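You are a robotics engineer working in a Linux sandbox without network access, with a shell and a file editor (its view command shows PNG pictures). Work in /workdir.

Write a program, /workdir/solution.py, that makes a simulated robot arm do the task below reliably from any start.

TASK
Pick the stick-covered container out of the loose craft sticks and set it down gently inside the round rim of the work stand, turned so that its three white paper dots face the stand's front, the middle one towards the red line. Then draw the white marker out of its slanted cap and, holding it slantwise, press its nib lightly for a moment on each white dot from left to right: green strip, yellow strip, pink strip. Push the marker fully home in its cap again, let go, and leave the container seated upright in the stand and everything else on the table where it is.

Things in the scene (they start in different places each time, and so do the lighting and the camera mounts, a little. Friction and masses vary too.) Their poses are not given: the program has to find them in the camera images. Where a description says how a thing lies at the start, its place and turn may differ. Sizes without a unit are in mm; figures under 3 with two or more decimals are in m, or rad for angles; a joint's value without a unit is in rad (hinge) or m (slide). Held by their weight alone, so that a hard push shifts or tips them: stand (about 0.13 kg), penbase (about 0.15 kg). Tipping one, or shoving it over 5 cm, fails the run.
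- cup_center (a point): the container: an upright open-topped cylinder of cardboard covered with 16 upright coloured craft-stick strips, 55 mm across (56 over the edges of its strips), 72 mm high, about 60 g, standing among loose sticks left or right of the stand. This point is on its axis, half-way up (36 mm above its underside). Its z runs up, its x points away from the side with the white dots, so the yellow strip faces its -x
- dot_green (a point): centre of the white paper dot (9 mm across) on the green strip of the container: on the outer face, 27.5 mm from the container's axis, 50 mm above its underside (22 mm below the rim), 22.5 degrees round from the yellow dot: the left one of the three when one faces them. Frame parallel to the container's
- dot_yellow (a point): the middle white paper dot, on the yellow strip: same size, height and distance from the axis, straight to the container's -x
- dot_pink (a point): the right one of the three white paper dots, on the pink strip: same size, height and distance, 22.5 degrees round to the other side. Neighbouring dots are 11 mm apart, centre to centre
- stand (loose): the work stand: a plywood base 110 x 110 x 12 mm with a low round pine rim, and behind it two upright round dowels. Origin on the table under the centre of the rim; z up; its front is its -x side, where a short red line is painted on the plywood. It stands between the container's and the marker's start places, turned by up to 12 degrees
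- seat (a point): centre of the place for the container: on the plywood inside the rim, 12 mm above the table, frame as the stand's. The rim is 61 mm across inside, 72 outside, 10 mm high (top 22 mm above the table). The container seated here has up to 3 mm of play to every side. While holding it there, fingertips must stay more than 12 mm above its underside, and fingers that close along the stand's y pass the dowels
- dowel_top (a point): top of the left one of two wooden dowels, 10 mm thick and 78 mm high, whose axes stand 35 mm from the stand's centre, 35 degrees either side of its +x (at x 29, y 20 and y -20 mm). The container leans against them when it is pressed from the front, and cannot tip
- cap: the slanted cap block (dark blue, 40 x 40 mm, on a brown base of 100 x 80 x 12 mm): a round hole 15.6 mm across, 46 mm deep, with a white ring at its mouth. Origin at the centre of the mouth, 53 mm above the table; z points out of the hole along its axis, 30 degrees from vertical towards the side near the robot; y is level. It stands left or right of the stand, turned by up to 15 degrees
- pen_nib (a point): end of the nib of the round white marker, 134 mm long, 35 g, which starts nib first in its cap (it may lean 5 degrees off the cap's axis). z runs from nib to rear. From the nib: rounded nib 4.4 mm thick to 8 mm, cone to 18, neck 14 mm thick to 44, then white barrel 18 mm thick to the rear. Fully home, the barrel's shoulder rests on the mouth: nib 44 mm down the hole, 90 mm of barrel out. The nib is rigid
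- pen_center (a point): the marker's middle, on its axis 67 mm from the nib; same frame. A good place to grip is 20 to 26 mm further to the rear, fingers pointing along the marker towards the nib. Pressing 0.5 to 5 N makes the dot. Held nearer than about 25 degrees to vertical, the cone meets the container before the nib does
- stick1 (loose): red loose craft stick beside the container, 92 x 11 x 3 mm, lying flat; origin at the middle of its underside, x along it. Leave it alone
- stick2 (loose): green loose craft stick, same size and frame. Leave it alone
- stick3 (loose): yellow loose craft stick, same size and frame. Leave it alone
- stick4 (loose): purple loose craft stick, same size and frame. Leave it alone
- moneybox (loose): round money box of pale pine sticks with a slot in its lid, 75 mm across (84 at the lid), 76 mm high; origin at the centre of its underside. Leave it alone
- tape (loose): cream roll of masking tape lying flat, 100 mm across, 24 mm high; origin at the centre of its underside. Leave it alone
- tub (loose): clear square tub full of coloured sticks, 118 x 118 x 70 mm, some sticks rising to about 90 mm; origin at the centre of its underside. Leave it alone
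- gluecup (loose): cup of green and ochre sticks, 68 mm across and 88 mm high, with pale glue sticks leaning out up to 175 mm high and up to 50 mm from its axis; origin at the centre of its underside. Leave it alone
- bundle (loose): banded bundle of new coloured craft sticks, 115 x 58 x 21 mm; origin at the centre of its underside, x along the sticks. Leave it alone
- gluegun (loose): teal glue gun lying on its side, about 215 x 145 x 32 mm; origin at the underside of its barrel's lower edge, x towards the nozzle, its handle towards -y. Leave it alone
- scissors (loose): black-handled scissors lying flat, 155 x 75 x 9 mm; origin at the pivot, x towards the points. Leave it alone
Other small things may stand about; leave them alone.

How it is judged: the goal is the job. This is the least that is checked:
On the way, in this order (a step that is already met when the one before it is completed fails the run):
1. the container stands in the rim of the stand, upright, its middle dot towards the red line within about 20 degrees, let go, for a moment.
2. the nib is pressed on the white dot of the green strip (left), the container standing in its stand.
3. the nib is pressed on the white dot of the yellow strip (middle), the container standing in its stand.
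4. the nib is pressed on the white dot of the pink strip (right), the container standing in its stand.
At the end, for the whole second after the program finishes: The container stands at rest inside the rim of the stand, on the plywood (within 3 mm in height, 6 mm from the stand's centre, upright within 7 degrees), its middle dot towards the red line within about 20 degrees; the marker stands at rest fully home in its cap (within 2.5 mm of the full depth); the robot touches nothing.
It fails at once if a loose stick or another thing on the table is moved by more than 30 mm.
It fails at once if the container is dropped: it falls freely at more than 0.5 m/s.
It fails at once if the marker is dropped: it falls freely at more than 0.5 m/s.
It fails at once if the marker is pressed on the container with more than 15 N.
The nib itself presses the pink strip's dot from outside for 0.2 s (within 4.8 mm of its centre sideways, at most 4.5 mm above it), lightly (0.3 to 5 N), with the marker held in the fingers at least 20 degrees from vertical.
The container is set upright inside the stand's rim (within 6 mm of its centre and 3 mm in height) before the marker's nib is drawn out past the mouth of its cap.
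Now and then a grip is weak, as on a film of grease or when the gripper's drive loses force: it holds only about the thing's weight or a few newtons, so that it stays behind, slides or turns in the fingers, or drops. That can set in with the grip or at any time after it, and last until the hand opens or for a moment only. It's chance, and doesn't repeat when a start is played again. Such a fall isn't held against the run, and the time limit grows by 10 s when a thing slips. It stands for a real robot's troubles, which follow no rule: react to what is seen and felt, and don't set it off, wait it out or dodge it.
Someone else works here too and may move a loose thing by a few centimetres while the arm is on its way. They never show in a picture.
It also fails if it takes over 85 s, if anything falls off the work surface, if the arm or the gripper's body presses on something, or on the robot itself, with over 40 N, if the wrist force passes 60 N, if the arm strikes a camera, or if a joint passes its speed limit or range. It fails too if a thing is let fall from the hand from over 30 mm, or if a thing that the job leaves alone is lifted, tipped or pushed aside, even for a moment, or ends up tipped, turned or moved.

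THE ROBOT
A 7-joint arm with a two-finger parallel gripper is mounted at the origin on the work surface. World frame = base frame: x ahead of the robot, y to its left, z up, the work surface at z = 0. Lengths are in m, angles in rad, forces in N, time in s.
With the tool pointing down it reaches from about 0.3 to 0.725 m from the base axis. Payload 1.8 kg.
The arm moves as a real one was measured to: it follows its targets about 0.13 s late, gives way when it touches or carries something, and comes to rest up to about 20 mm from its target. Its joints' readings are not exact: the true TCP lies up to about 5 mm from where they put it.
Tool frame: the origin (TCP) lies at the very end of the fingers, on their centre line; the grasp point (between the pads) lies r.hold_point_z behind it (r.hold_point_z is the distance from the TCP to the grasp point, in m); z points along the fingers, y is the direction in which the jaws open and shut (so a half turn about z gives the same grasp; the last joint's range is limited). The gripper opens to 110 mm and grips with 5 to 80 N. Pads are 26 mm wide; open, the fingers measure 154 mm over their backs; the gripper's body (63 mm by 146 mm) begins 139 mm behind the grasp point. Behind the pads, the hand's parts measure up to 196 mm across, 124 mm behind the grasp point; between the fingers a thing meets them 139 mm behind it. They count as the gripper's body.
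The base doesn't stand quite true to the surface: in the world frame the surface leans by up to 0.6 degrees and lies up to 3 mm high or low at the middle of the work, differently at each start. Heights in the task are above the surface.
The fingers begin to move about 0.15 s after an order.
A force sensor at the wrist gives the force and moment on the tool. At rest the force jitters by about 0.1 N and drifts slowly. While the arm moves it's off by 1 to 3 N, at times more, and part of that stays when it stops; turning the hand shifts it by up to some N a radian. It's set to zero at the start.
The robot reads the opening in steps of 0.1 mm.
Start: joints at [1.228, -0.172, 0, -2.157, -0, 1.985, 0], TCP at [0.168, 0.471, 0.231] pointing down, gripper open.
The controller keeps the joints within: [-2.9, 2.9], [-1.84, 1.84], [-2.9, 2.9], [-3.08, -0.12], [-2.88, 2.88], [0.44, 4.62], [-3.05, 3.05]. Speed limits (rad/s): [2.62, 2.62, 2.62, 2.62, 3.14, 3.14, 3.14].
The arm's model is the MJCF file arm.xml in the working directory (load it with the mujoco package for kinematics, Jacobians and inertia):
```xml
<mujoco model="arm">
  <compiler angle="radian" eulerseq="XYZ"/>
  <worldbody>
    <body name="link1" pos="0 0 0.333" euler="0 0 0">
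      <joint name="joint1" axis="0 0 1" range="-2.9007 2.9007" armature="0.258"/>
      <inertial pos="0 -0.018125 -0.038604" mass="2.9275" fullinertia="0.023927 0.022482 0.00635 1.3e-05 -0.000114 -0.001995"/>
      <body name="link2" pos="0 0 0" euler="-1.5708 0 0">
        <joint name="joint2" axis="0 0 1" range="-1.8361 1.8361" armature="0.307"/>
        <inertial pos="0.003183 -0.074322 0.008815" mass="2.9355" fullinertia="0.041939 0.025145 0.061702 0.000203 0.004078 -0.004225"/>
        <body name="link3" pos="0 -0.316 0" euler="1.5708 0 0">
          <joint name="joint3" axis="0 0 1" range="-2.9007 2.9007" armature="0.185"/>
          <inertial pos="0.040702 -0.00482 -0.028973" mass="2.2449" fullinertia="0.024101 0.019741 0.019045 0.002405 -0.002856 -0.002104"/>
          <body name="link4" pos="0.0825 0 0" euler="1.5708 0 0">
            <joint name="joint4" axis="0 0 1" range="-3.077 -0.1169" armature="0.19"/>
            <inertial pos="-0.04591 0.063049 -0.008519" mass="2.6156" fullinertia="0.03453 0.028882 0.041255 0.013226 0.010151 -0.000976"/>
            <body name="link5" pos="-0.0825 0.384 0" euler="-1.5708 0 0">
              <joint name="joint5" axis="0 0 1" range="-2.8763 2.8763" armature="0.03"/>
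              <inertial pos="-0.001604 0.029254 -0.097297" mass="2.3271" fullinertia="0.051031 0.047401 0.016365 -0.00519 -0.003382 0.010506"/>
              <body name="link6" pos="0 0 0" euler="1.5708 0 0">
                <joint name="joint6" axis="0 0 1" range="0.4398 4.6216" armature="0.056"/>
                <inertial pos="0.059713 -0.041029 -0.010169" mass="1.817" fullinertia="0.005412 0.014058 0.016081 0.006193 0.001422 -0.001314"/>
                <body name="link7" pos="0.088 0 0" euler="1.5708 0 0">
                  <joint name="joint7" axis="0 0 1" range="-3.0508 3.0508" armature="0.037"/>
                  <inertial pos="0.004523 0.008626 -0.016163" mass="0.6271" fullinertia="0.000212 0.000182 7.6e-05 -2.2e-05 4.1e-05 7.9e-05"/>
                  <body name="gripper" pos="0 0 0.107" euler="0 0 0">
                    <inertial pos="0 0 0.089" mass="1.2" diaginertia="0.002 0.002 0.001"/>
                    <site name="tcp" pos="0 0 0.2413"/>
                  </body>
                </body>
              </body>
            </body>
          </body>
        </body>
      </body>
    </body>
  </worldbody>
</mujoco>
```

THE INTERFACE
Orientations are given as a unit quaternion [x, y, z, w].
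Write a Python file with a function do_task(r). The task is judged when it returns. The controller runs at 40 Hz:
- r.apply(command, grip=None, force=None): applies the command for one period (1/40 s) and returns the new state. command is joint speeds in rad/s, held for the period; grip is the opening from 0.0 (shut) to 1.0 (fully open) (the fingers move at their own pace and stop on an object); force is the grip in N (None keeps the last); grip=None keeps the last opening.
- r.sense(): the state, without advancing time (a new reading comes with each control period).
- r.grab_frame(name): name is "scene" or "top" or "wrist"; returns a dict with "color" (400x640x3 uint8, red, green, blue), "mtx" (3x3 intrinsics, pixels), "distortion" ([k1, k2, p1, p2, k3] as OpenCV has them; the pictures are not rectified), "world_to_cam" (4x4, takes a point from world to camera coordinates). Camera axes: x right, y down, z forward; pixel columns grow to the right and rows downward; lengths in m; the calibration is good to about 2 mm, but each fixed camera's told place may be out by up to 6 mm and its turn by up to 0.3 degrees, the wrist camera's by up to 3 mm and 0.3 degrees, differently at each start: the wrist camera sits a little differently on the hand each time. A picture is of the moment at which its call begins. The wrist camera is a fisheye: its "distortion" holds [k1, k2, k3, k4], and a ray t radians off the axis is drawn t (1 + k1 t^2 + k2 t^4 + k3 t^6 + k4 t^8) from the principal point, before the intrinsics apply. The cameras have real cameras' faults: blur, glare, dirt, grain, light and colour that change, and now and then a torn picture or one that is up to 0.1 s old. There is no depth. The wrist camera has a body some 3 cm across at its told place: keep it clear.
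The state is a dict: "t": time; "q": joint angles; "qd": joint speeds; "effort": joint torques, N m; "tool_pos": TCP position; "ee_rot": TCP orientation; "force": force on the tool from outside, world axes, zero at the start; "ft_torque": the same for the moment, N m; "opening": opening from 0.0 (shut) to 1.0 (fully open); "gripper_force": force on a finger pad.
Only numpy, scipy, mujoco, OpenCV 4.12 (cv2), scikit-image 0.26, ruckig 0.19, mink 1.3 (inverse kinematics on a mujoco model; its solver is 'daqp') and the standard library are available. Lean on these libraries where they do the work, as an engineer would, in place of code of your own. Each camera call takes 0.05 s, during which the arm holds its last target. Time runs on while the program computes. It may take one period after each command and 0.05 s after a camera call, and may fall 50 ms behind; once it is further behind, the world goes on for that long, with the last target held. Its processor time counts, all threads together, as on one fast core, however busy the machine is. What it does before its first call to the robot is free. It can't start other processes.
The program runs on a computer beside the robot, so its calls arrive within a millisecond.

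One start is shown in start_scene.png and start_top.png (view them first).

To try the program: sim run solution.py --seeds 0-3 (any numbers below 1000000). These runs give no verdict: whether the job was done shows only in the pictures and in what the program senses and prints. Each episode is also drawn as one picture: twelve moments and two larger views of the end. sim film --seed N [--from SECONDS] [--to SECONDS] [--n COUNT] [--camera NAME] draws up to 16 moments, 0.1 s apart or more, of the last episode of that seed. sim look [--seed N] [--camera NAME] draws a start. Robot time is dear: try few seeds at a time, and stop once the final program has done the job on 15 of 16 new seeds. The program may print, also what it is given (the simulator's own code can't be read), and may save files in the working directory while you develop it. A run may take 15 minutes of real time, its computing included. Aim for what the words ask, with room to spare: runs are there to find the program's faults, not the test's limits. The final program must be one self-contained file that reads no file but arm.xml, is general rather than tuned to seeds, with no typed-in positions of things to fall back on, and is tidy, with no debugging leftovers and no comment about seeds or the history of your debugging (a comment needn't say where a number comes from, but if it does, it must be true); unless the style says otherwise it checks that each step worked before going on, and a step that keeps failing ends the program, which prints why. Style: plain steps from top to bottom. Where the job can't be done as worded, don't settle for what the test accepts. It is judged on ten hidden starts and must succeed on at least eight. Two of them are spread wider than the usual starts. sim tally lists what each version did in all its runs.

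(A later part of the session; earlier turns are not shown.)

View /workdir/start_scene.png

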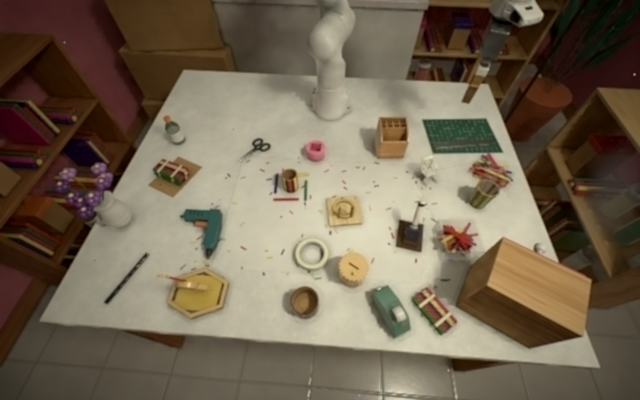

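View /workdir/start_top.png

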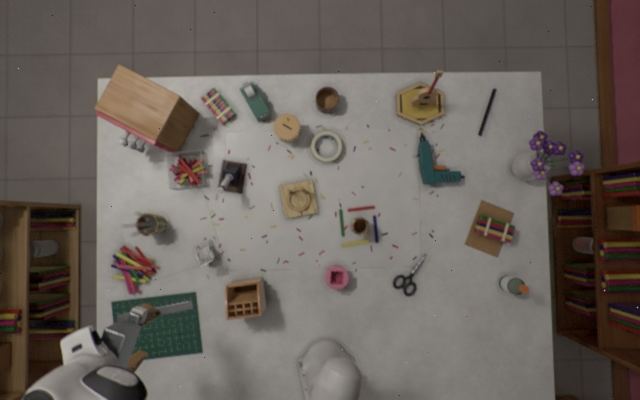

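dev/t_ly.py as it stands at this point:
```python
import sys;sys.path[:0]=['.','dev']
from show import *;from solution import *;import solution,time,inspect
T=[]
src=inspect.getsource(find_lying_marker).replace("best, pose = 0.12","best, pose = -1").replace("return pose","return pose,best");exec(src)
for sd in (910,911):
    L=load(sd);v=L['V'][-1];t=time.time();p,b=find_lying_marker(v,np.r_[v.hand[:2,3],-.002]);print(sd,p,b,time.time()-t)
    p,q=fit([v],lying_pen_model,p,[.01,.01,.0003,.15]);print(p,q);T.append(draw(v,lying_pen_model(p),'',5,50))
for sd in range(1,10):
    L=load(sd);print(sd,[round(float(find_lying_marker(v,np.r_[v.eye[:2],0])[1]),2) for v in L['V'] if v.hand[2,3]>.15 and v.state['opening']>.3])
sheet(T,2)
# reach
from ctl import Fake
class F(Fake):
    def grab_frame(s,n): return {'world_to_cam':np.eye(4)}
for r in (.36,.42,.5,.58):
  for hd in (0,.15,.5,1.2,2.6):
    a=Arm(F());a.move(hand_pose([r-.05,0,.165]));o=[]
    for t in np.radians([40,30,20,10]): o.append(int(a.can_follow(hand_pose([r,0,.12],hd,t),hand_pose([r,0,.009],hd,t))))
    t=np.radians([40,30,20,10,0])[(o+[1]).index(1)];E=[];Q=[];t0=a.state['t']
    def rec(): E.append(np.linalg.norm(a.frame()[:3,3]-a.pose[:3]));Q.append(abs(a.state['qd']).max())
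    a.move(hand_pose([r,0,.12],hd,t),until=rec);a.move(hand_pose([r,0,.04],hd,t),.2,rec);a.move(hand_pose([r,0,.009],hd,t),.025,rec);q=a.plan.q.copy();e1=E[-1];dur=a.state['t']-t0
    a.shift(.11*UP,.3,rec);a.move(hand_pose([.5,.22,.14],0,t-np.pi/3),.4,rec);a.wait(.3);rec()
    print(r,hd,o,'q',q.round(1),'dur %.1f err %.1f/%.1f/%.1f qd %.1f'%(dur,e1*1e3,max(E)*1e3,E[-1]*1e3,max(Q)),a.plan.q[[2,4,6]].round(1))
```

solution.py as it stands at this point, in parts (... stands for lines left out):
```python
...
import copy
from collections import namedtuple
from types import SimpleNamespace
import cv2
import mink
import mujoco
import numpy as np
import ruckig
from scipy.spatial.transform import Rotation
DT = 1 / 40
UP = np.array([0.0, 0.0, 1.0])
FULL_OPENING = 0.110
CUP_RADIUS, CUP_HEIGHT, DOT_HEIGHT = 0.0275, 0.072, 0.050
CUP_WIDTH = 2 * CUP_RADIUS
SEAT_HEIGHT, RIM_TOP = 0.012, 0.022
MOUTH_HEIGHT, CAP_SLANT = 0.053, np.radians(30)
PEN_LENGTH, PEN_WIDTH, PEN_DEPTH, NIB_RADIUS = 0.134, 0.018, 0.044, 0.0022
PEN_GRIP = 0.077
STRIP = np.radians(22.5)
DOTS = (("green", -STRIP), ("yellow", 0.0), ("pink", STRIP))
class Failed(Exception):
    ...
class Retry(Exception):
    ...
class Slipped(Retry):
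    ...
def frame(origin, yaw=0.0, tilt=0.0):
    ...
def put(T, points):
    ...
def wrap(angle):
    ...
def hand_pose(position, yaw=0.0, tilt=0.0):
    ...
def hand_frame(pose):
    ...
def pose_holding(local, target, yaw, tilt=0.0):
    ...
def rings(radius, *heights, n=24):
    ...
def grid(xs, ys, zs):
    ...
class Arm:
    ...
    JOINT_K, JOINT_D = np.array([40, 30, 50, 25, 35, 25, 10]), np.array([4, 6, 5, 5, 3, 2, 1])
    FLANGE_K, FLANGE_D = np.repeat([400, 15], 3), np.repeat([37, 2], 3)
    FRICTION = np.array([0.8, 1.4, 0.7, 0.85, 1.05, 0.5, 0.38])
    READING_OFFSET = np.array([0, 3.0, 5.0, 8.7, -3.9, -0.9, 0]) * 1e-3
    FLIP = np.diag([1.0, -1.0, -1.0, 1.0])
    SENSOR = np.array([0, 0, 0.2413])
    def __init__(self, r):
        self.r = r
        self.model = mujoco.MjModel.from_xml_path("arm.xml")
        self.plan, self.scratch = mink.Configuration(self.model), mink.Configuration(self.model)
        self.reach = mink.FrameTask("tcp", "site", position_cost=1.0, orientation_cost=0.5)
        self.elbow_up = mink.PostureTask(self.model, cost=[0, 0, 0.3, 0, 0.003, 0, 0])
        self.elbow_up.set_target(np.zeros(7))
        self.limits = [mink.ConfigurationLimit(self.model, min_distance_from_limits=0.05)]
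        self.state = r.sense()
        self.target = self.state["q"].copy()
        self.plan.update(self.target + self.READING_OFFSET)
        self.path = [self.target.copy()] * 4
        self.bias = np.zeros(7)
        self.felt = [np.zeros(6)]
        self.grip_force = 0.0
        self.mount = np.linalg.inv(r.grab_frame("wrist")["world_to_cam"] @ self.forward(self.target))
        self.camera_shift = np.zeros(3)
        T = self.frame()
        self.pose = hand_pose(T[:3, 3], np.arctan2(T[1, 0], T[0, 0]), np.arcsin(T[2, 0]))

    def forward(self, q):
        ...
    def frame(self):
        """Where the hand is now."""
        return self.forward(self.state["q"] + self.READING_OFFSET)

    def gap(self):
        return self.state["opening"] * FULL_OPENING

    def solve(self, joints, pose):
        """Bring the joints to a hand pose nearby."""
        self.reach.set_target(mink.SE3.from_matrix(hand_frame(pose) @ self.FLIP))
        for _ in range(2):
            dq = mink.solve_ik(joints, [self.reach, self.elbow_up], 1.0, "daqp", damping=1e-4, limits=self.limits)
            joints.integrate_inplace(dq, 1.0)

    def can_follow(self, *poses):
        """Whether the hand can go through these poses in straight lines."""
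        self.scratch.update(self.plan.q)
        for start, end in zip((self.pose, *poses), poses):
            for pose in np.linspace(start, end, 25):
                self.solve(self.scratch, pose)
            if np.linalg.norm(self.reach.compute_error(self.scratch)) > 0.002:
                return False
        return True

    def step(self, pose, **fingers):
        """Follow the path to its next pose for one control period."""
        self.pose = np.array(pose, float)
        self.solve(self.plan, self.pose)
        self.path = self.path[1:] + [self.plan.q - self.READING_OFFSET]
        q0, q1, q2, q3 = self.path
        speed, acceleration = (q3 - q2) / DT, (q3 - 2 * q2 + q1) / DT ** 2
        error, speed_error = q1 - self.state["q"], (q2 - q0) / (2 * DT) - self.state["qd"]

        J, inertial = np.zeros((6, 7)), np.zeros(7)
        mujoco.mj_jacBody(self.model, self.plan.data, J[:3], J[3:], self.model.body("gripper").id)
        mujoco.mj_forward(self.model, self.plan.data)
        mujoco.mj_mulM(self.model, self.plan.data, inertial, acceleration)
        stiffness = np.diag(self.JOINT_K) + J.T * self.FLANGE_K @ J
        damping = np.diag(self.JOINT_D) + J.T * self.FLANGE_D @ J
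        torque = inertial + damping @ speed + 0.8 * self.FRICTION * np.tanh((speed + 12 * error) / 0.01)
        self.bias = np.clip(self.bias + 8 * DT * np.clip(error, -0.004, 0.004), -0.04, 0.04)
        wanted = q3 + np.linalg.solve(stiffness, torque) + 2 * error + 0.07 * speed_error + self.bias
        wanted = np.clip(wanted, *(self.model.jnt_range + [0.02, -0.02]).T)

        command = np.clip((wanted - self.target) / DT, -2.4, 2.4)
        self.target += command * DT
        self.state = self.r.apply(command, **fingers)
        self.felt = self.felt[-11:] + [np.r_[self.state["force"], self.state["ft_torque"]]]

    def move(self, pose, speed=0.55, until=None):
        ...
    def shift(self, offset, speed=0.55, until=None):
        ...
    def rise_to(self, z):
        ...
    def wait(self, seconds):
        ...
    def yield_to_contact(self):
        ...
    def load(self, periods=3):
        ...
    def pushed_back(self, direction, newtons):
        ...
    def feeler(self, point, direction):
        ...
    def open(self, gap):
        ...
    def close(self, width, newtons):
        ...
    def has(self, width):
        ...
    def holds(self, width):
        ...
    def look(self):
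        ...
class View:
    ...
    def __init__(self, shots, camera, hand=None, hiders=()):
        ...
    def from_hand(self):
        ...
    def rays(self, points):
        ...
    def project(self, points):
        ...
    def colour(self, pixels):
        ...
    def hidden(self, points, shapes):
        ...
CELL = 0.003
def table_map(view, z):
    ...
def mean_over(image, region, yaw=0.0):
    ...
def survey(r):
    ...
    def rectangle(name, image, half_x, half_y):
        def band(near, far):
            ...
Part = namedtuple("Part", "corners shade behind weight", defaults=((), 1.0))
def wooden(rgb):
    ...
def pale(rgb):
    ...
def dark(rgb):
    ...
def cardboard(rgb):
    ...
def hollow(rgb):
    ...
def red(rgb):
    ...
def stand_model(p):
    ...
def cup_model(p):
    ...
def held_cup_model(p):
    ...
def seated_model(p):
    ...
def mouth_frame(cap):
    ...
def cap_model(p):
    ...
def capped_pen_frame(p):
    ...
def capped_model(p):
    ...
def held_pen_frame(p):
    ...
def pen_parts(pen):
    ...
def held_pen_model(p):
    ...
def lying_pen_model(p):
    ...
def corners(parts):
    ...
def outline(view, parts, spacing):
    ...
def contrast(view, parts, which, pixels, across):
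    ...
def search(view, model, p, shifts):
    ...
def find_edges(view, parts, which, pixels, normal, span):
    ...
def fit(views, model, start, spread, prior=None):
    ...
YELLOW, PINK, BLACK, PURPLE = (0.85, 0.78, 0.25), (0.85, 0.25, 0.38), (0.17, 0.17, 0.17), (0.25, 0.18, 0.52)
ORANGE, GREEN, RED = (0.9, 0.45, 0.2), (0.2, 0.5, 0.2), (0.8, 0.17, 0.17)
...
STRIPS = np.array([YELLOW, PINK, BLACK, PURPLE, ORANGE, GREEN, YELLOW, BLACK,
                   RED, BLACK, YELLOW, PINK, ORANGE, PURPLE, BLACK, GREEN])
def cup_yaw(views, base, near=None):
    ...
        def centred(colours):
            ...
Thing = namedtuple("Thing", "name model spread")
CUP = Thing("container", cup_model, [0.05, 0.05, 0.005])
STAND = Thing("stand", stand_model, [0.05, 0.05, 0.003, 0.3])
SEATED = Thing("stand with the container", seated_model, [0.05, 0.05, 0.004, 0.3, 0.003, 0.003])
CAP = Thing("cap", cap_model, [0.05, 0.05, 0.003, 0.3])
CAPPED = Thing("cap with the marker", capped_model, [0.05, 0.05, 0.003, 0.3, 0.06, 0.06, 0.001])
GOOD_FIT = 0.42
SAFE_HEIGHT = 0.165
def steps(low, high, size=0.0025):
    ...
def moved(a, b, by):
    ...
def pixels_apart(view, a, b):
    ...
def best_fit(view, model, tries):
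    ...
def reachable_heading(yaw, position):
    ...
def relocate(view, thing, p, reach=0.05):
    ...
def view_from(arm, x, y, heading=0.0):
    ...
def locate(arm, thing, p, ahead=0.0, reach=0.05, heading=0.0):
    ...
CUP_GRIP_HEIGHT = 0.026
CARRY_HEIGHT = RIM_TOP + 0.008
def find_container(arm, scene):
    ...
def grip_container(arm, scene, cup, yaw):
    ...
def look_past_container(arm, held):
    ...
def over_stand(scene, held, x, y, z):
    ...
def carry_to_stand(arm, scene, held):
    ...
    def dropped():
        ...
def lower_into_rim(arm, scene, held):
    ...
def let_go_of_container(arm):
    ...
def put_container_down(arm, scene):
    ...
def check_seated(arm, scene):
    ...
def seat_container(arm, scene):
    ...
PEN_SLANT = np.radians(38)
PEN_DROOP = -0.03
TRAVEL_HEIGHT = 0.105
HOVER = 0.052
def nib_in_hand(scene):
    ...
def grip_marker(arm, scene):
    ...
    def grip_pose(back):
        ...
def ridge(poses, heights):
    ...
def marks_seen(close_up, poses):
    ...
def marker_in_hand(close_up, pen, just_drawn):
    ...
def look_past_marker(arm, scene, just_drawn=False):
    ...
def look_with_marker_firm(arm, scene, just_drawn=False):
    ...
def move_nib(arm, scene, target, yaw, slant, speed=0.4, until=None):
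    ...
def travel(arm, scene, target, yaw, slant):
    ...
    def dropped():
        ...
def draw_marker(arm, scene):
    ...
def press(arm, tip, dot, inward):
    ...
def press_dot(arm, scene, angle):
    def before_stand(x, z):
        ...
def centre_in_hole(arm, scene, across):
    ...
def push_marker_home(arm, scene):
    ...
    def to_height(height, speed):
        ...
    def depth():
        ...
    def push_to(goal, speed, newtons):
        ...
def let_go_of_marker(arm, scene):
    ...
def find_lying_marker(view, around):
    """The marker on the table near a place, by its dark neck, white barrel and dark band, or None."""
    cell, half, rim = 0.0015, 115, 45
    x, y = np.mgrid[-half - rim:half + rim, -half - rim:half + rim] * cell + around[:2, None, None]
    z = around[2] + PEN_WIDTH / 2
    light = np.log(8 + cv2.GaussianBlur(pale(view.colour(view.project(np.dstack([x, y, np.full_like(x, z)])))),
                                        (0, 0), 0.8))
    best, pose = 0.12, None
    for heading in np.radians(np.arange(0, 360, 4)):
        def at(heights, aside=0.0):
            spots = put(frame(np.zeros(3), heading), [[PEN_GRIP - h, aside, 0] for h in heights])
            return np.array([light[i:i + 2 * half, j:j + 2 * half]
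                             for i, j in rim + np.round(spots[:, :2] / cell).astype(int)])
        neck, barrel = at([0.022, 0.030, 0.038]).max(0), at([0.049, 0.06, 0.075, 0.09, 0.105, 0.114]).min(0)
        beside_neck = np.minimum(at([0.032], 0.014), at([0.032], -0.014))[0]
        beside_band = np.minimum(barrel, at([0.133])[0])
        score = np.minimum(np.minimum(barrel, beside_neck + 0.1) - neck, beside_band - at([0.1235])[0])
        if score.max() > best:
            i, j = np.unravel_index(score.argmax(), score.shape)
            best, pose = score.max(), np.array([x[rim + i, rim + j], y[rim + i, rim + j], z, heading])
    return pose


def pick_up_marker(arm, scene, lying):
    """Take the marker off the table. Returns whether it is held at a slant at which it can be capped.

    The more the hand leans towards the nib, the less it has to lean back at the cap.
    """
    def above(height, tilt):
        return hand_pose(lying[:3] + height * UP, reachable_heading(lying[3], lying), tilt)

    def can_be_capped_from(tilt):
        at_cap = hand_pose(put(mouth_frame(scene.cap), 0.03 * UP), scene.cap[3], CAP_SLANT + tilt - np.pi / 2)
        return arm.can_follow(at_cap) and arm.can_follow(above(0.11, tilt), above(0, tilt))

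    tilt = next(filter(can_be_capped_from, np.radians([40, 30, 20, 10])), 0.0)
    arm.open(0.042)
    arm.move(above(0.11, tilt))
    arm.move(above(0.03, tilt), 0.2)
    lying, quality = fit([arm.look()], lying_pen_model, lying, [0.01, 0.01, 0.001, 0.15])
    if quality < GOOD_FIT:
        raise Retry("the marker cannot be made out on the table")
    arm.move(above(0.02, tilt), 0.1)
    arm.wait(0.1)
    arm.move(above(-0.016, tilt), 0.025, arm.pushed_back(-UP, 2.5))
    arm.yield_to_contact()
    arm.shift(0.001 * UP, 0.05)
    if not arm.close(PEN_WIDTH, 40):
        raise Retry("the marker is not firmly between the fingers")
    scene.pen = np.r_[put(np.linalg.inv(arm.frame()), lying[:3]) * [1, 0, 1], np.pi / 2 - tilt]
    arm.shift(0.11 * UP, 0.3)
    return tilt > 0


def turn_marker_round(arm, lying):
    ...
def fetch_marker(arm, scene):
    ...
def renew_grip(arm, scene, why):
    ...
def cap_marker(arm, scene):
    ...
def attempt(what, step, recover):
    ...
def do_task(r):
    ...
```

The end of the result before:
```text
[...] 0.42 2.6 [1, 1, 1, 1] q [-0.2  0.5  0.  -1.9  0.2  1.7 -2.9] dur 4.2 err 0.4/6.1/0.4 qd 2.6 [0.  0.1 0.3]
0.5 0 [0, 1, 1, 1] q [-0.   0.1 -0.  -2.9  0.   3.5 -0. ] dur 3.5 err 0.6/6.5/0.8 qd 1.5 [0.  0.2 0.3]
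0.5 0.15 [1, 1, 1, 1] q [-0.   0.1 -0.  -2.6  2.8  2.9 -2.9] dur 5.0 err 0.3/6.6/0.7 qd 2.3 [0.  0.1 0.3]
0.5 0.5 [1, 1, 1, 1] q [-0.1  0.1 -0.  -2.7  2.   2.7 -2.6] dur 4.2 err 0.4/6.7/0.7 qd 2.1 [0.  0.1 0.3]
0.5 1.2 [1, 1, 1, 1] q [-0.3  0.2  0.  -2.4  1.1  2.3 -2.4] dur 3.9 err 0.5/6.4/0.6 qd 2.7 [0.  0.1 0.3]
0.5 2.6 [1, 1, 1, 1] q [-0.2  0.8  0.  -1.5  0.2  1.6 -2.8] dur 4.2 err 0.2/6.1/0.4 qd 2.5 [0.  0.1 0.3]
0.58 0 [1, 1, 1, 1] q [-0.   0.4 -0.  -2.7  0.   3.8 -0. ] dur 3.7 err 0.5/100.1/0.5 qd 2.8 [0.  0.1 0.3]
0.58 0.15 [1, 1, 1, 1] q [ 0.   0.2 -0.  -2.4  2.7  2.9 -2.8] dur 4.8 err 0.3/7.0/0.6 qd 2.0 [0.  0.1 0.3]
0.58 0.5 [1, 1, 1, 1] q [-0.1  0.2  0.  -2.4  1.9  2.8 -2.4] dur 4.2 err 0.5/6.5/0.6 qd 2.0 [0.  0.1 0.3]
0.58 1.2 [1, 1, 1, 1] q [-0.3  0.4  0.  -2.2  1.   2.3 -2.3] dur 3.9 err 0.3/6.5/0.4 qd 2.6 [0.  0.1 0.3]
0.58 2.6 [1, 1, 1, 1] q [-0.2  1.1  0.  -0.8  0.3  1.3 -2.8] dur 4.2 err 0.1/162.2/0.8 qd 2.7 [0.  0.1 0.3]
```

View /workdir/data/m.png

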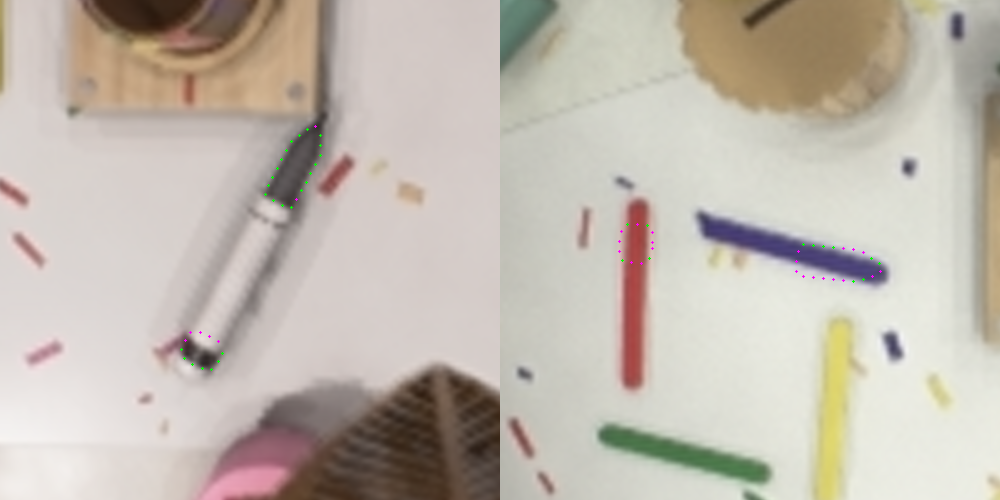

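```bash
cd /workdir; python - <<'E'
exec(open('dev/ed.py').read())
rep('''    def solve(self, joints, pose):''','''    def solve(self, joints, pose, limits):''')
rep("damping=1e-4, limits=self.limits)","damping=1e-4, limits=limits)")
rep("        self.limits = [mink.ConfigurationLimit(self.model, min_distance_from_limits=0.05)]\n",
'''        self.ranges = mink.ConfigurationLimit(self.model, min_distance_from_limits=0.05)
        self.speeds = mink.VelocityLimit(self.model, {f"joint{k}": 2.3 * DT / 2 for k in range(1, 8)})
''')
rep("self.solve(self.plan, self.pose)","self.solve(self.plan, self.pose, [self.ranges, self.speeds])")
between('    def can_follow','    def step(','''    def can_follow(self, *poses):
        """Whether the hand can go through these poses in straight lines without straightening the wrist."""
        self.scratch.update(self.plan.q)
        for start, end in zip((self.pose, *poses), poses):
            for pose in np.linspace(start, end, 25):
                self.solve(self.scratch, pose, [self.ranges])
                if (np.linalg.norm(self.reach.compute_error(self.scratch)) > 0.003
                        or abs(self.scratch.q[5] - np.pi) < 0.12):
                    return False
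        return True

''')
between('    light = np.log(8 + cv2.GaussianBlur(pale','        if score.max() > best','''    rgb = cv2.GaussianBlur(view.colour(view.project(np.dstack([x, y, np.full_like(x, z)]))), (0, 0), 0.8)
    light = np.log(8 + rgb.max(2))
    colourful = light - np.log(8 + rgb.min(2))
    best, pose = 0.15, None
    for heading in np.radians(np.arange(0, 360, 4)):
        def at(image, heights, asides=(0,)):
            spots = put(frame(np.zeros(3), heading), grid(PEN_GRIP - np.array(heights), asides, [0]))
            return np.array([image[i:i + 2 * half, j:j + 2 * half]
                             for i, j in rim + np.round(spots[:, :2] / cell).astype(int)])
        neck = at(light, [0.022, 0.030, 0.038], [-0.002, 0.002]).max(0)
        band = at(light, [0.1235], [-0.003, 0.003]).max(0)
        barrel = at(light, [0.049, 0.06, 0.075, 0.09, 0.105, 0.114]).min(0)
        round_neck = at(light, [0.032], [-0.014, 0.014]).min(0) + 0.15
        round_band = np.minimum(at(light, [0.1235], [-0.016, 0.016]).min(0), at(light, [0.134])[0]) + 0.15
        score = (np.minimum(np.minimum(barrel, round_neck) - neck, np.minimum(barrel, round_band) - band)
                 - np.maximum(at(colourful, [0.026, 0.036]).mean(0) - 0.3, 0))
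''')
rep('''    arm.shift(0.11 * UP, 0.3)
    return tilt > 0''','''    arm.shift(0.05 * UP, 0.3)
    arm.move(above(0.11, 0), 0.4)
    return tilt > 0''')
rep('''        return arm.can_follow(at_cap) and arm.can_follow(above(0.11, tilt), above(0, tilt))
''','''        return arm.can_follow(above(0.11, tilt), above(0, tilt), above(0.05, tilt), above(0.11, 0), at_cap)
''')
save()
t=open('dev/t_ly.py').read()
t=t.replace("best, pose = 0.12","best, pose = 0.15")
t=t[:t.index("for r in (.36")]+'''for r in (.36,.42,.5,.58):
  for hd in (0,.2,.5,1.2,2.6):
    a=Arm(F());a.move(hand_pose([r-.05,0,.165]));o=[]
    for t in np.radians([40,30,20,10]): o.append(int(a.can_follow(hand_pose([r,0,.12],hd,t),hand_pose([r,0,.009],hd,t),hand_pose([r,0,.06],hd,t),hand_pose([r,0,.12],hd,0),hand_pose([.55,.22,.08],0,t-np.pi/3))))
    if not any(o): print(r,hd,o);continue
    t=np.radians([40,30,20,10,0])[(o+[1]).index(1)];E=[];Q=[];t0=a.state['t']
    def rec(): E.append(np.linalg.norm(a.frame()[:3,3]-a.pose[:3]));Q.append(abs(a.state['qd']).max())
    a.move(hand_pose([r,0,.12],hd,t),until=rec);a.move(hand_pose([r,0,.04],hd,t),.2,rec);a.move(hand_pose([r,0,.009],hd,t),.025,rec);q=a.plan.q.copy();e1=E[-1];dur=a.state['t']-t0
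    a.shift(.05*UP,.3,rec);a.move(hand_pose([r,0,.12],hd,0),.4,rec);a.move(hand_pose([.53,.22,.12],0,t-np.pi/3),.4,rec);a.wait(.3);rec()
    print(r,hd,o,'q',q.round(1),'dur %.1f err %.1f/%.1f/%.1f qd %.1f'%(dur,e1*1e3,max(E)*1e3,E[-1]*1e3,max(Q)))
'''
open('dev/t_ly.py','w').write(t)
E
python dev/t_ly.py
```

```text
910 [ 0.3906 -0.024   0.007   5.7945] 0.76100254 0.21168112754821777
[ 0.3924 -0.0262  0.007   5.7821] 0.7878787878787878
911 [ 0.7172 -0.1283  0.007   1.9548] 0.21419191 0.17711639404296875
[ 0.7173 -0.1253  0.007   1.9806] 0.4
1 [0.12, 0.12, 0.12, 0.15, 0.18, 0.24]
2 [0.29, 0.21, 0.16, 0.16, 0.18, 0.2]
3 [0.33, 0.25, 0.18, 0.19, 0.17, 0.23]
4 [0.26, 0.2, 0.19, 0.14, 0.24, 0.32, 0.19]
5 [0.31, 0.16, 0.13, 0.25, 0.17, 0.26]
6 [0.25, 0.29, 0.3, 0.12, 0.24, 0.17, 0.33, 0.4]
7 [0.21, 0.28, 0.21, 0.23, 0.23, 0.29, 0.21, 0.2, 0.19]
8 [0.28, 0.21, 0.22, 0.16, 0.41, 0.23]
9 [0.16, 0.43, 0.17, 0.31, 0.18, 0.18, 0.22]
0.36 0 [0, 0, 0, 0]
0.36 0.2 [0, 0, 0, 0]
0.36 0.5 [0, 0, 0, 0]
0.36 1.2 [0, 1, 0, 0] q [-0.3 -0.1 -0.  -2.8  1.   2.5 -2.4] dur 3.5 err 0.6/46.5/2.3 qd 2.5
0.36 2.6 [1, 1, 0, 0] q [-0.2  0.4  0.  -2.1  0.2  1.8 -2.9] dur 4.2 err 0.3/49.7/0.7 qd 2.4
0.42 0 [0, 0, 0, 0]
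0.42 0.2 [0, 0, 0, 0]
0.42 0.5 [0, 1, 0, 0] q [-0.  -0.1  0.  -2.8  1.8  2.9 -2.2] dur 3.8 err 0.3/10.4/1.1 qd 2.2
0.42 1.2 [1, 1, 0, 0] q [-0.4  0.1  0.  -2.6  1.1  2.3 -2.5] dur 3.7 err 0.5/44.5/0.6 qd 2.5
0.42 2.6 [1, 1, 0, 0] q [-0.2  0.5  0.  -1.9  0.2  1.7 -2.9] dur 4.2 err 0.3/48.5/0.5 qd 2.4
0.5 0 [0, 0, 0, 0]
0.5 0.2 [0, 0, 0, 0]
0.5 0.5 [1, 1, 0, 0] q [-0.1  0.1 -0.  -2.7  2.   2.7 -2.6] dur 4.2 err 0.4/10.5/0.6 qd 1.9
0.5 1.2 [1, 1, 0, 0] q [-0.3  0.2  0.  -2.4  1.1  2.3 -2.4] dur 3.8 err 0.4/28.7/0.5 qd 2.5
0.5 2.6 [1, 1, 0, 0] q [-0.2  0.8  0.  -1.5  0.2  1.6 -2.8] dur 4.2 err 0.2/44.1/0.3 qd 2.4
0.58 0 [0, 0, 0, 0]
0.58 0.2 [0, 0, 0, 0]
0.58 0.5 [1, 1, 0, 0] q [-0.1  0.2  0.  -2.4  1.9  2.8 -2.4] dur 4.2 err 0.5/10.6/0.3 qd 1.9
0.58 1.2 [1, 1, 0, 0] q [-0.3  0.4  0.  -2.2  1.   2.3 -2.3] dur 4.0 err 0.4/17.6/0.4 qd 2.4
0.58 2.6 [1, 1, 0, 0] q [-0.2  1.1  0.  -0.8  0.3  1.3 -2.8] dur 4.2 err 0.2/78.6/0.3 qd 2.7
```

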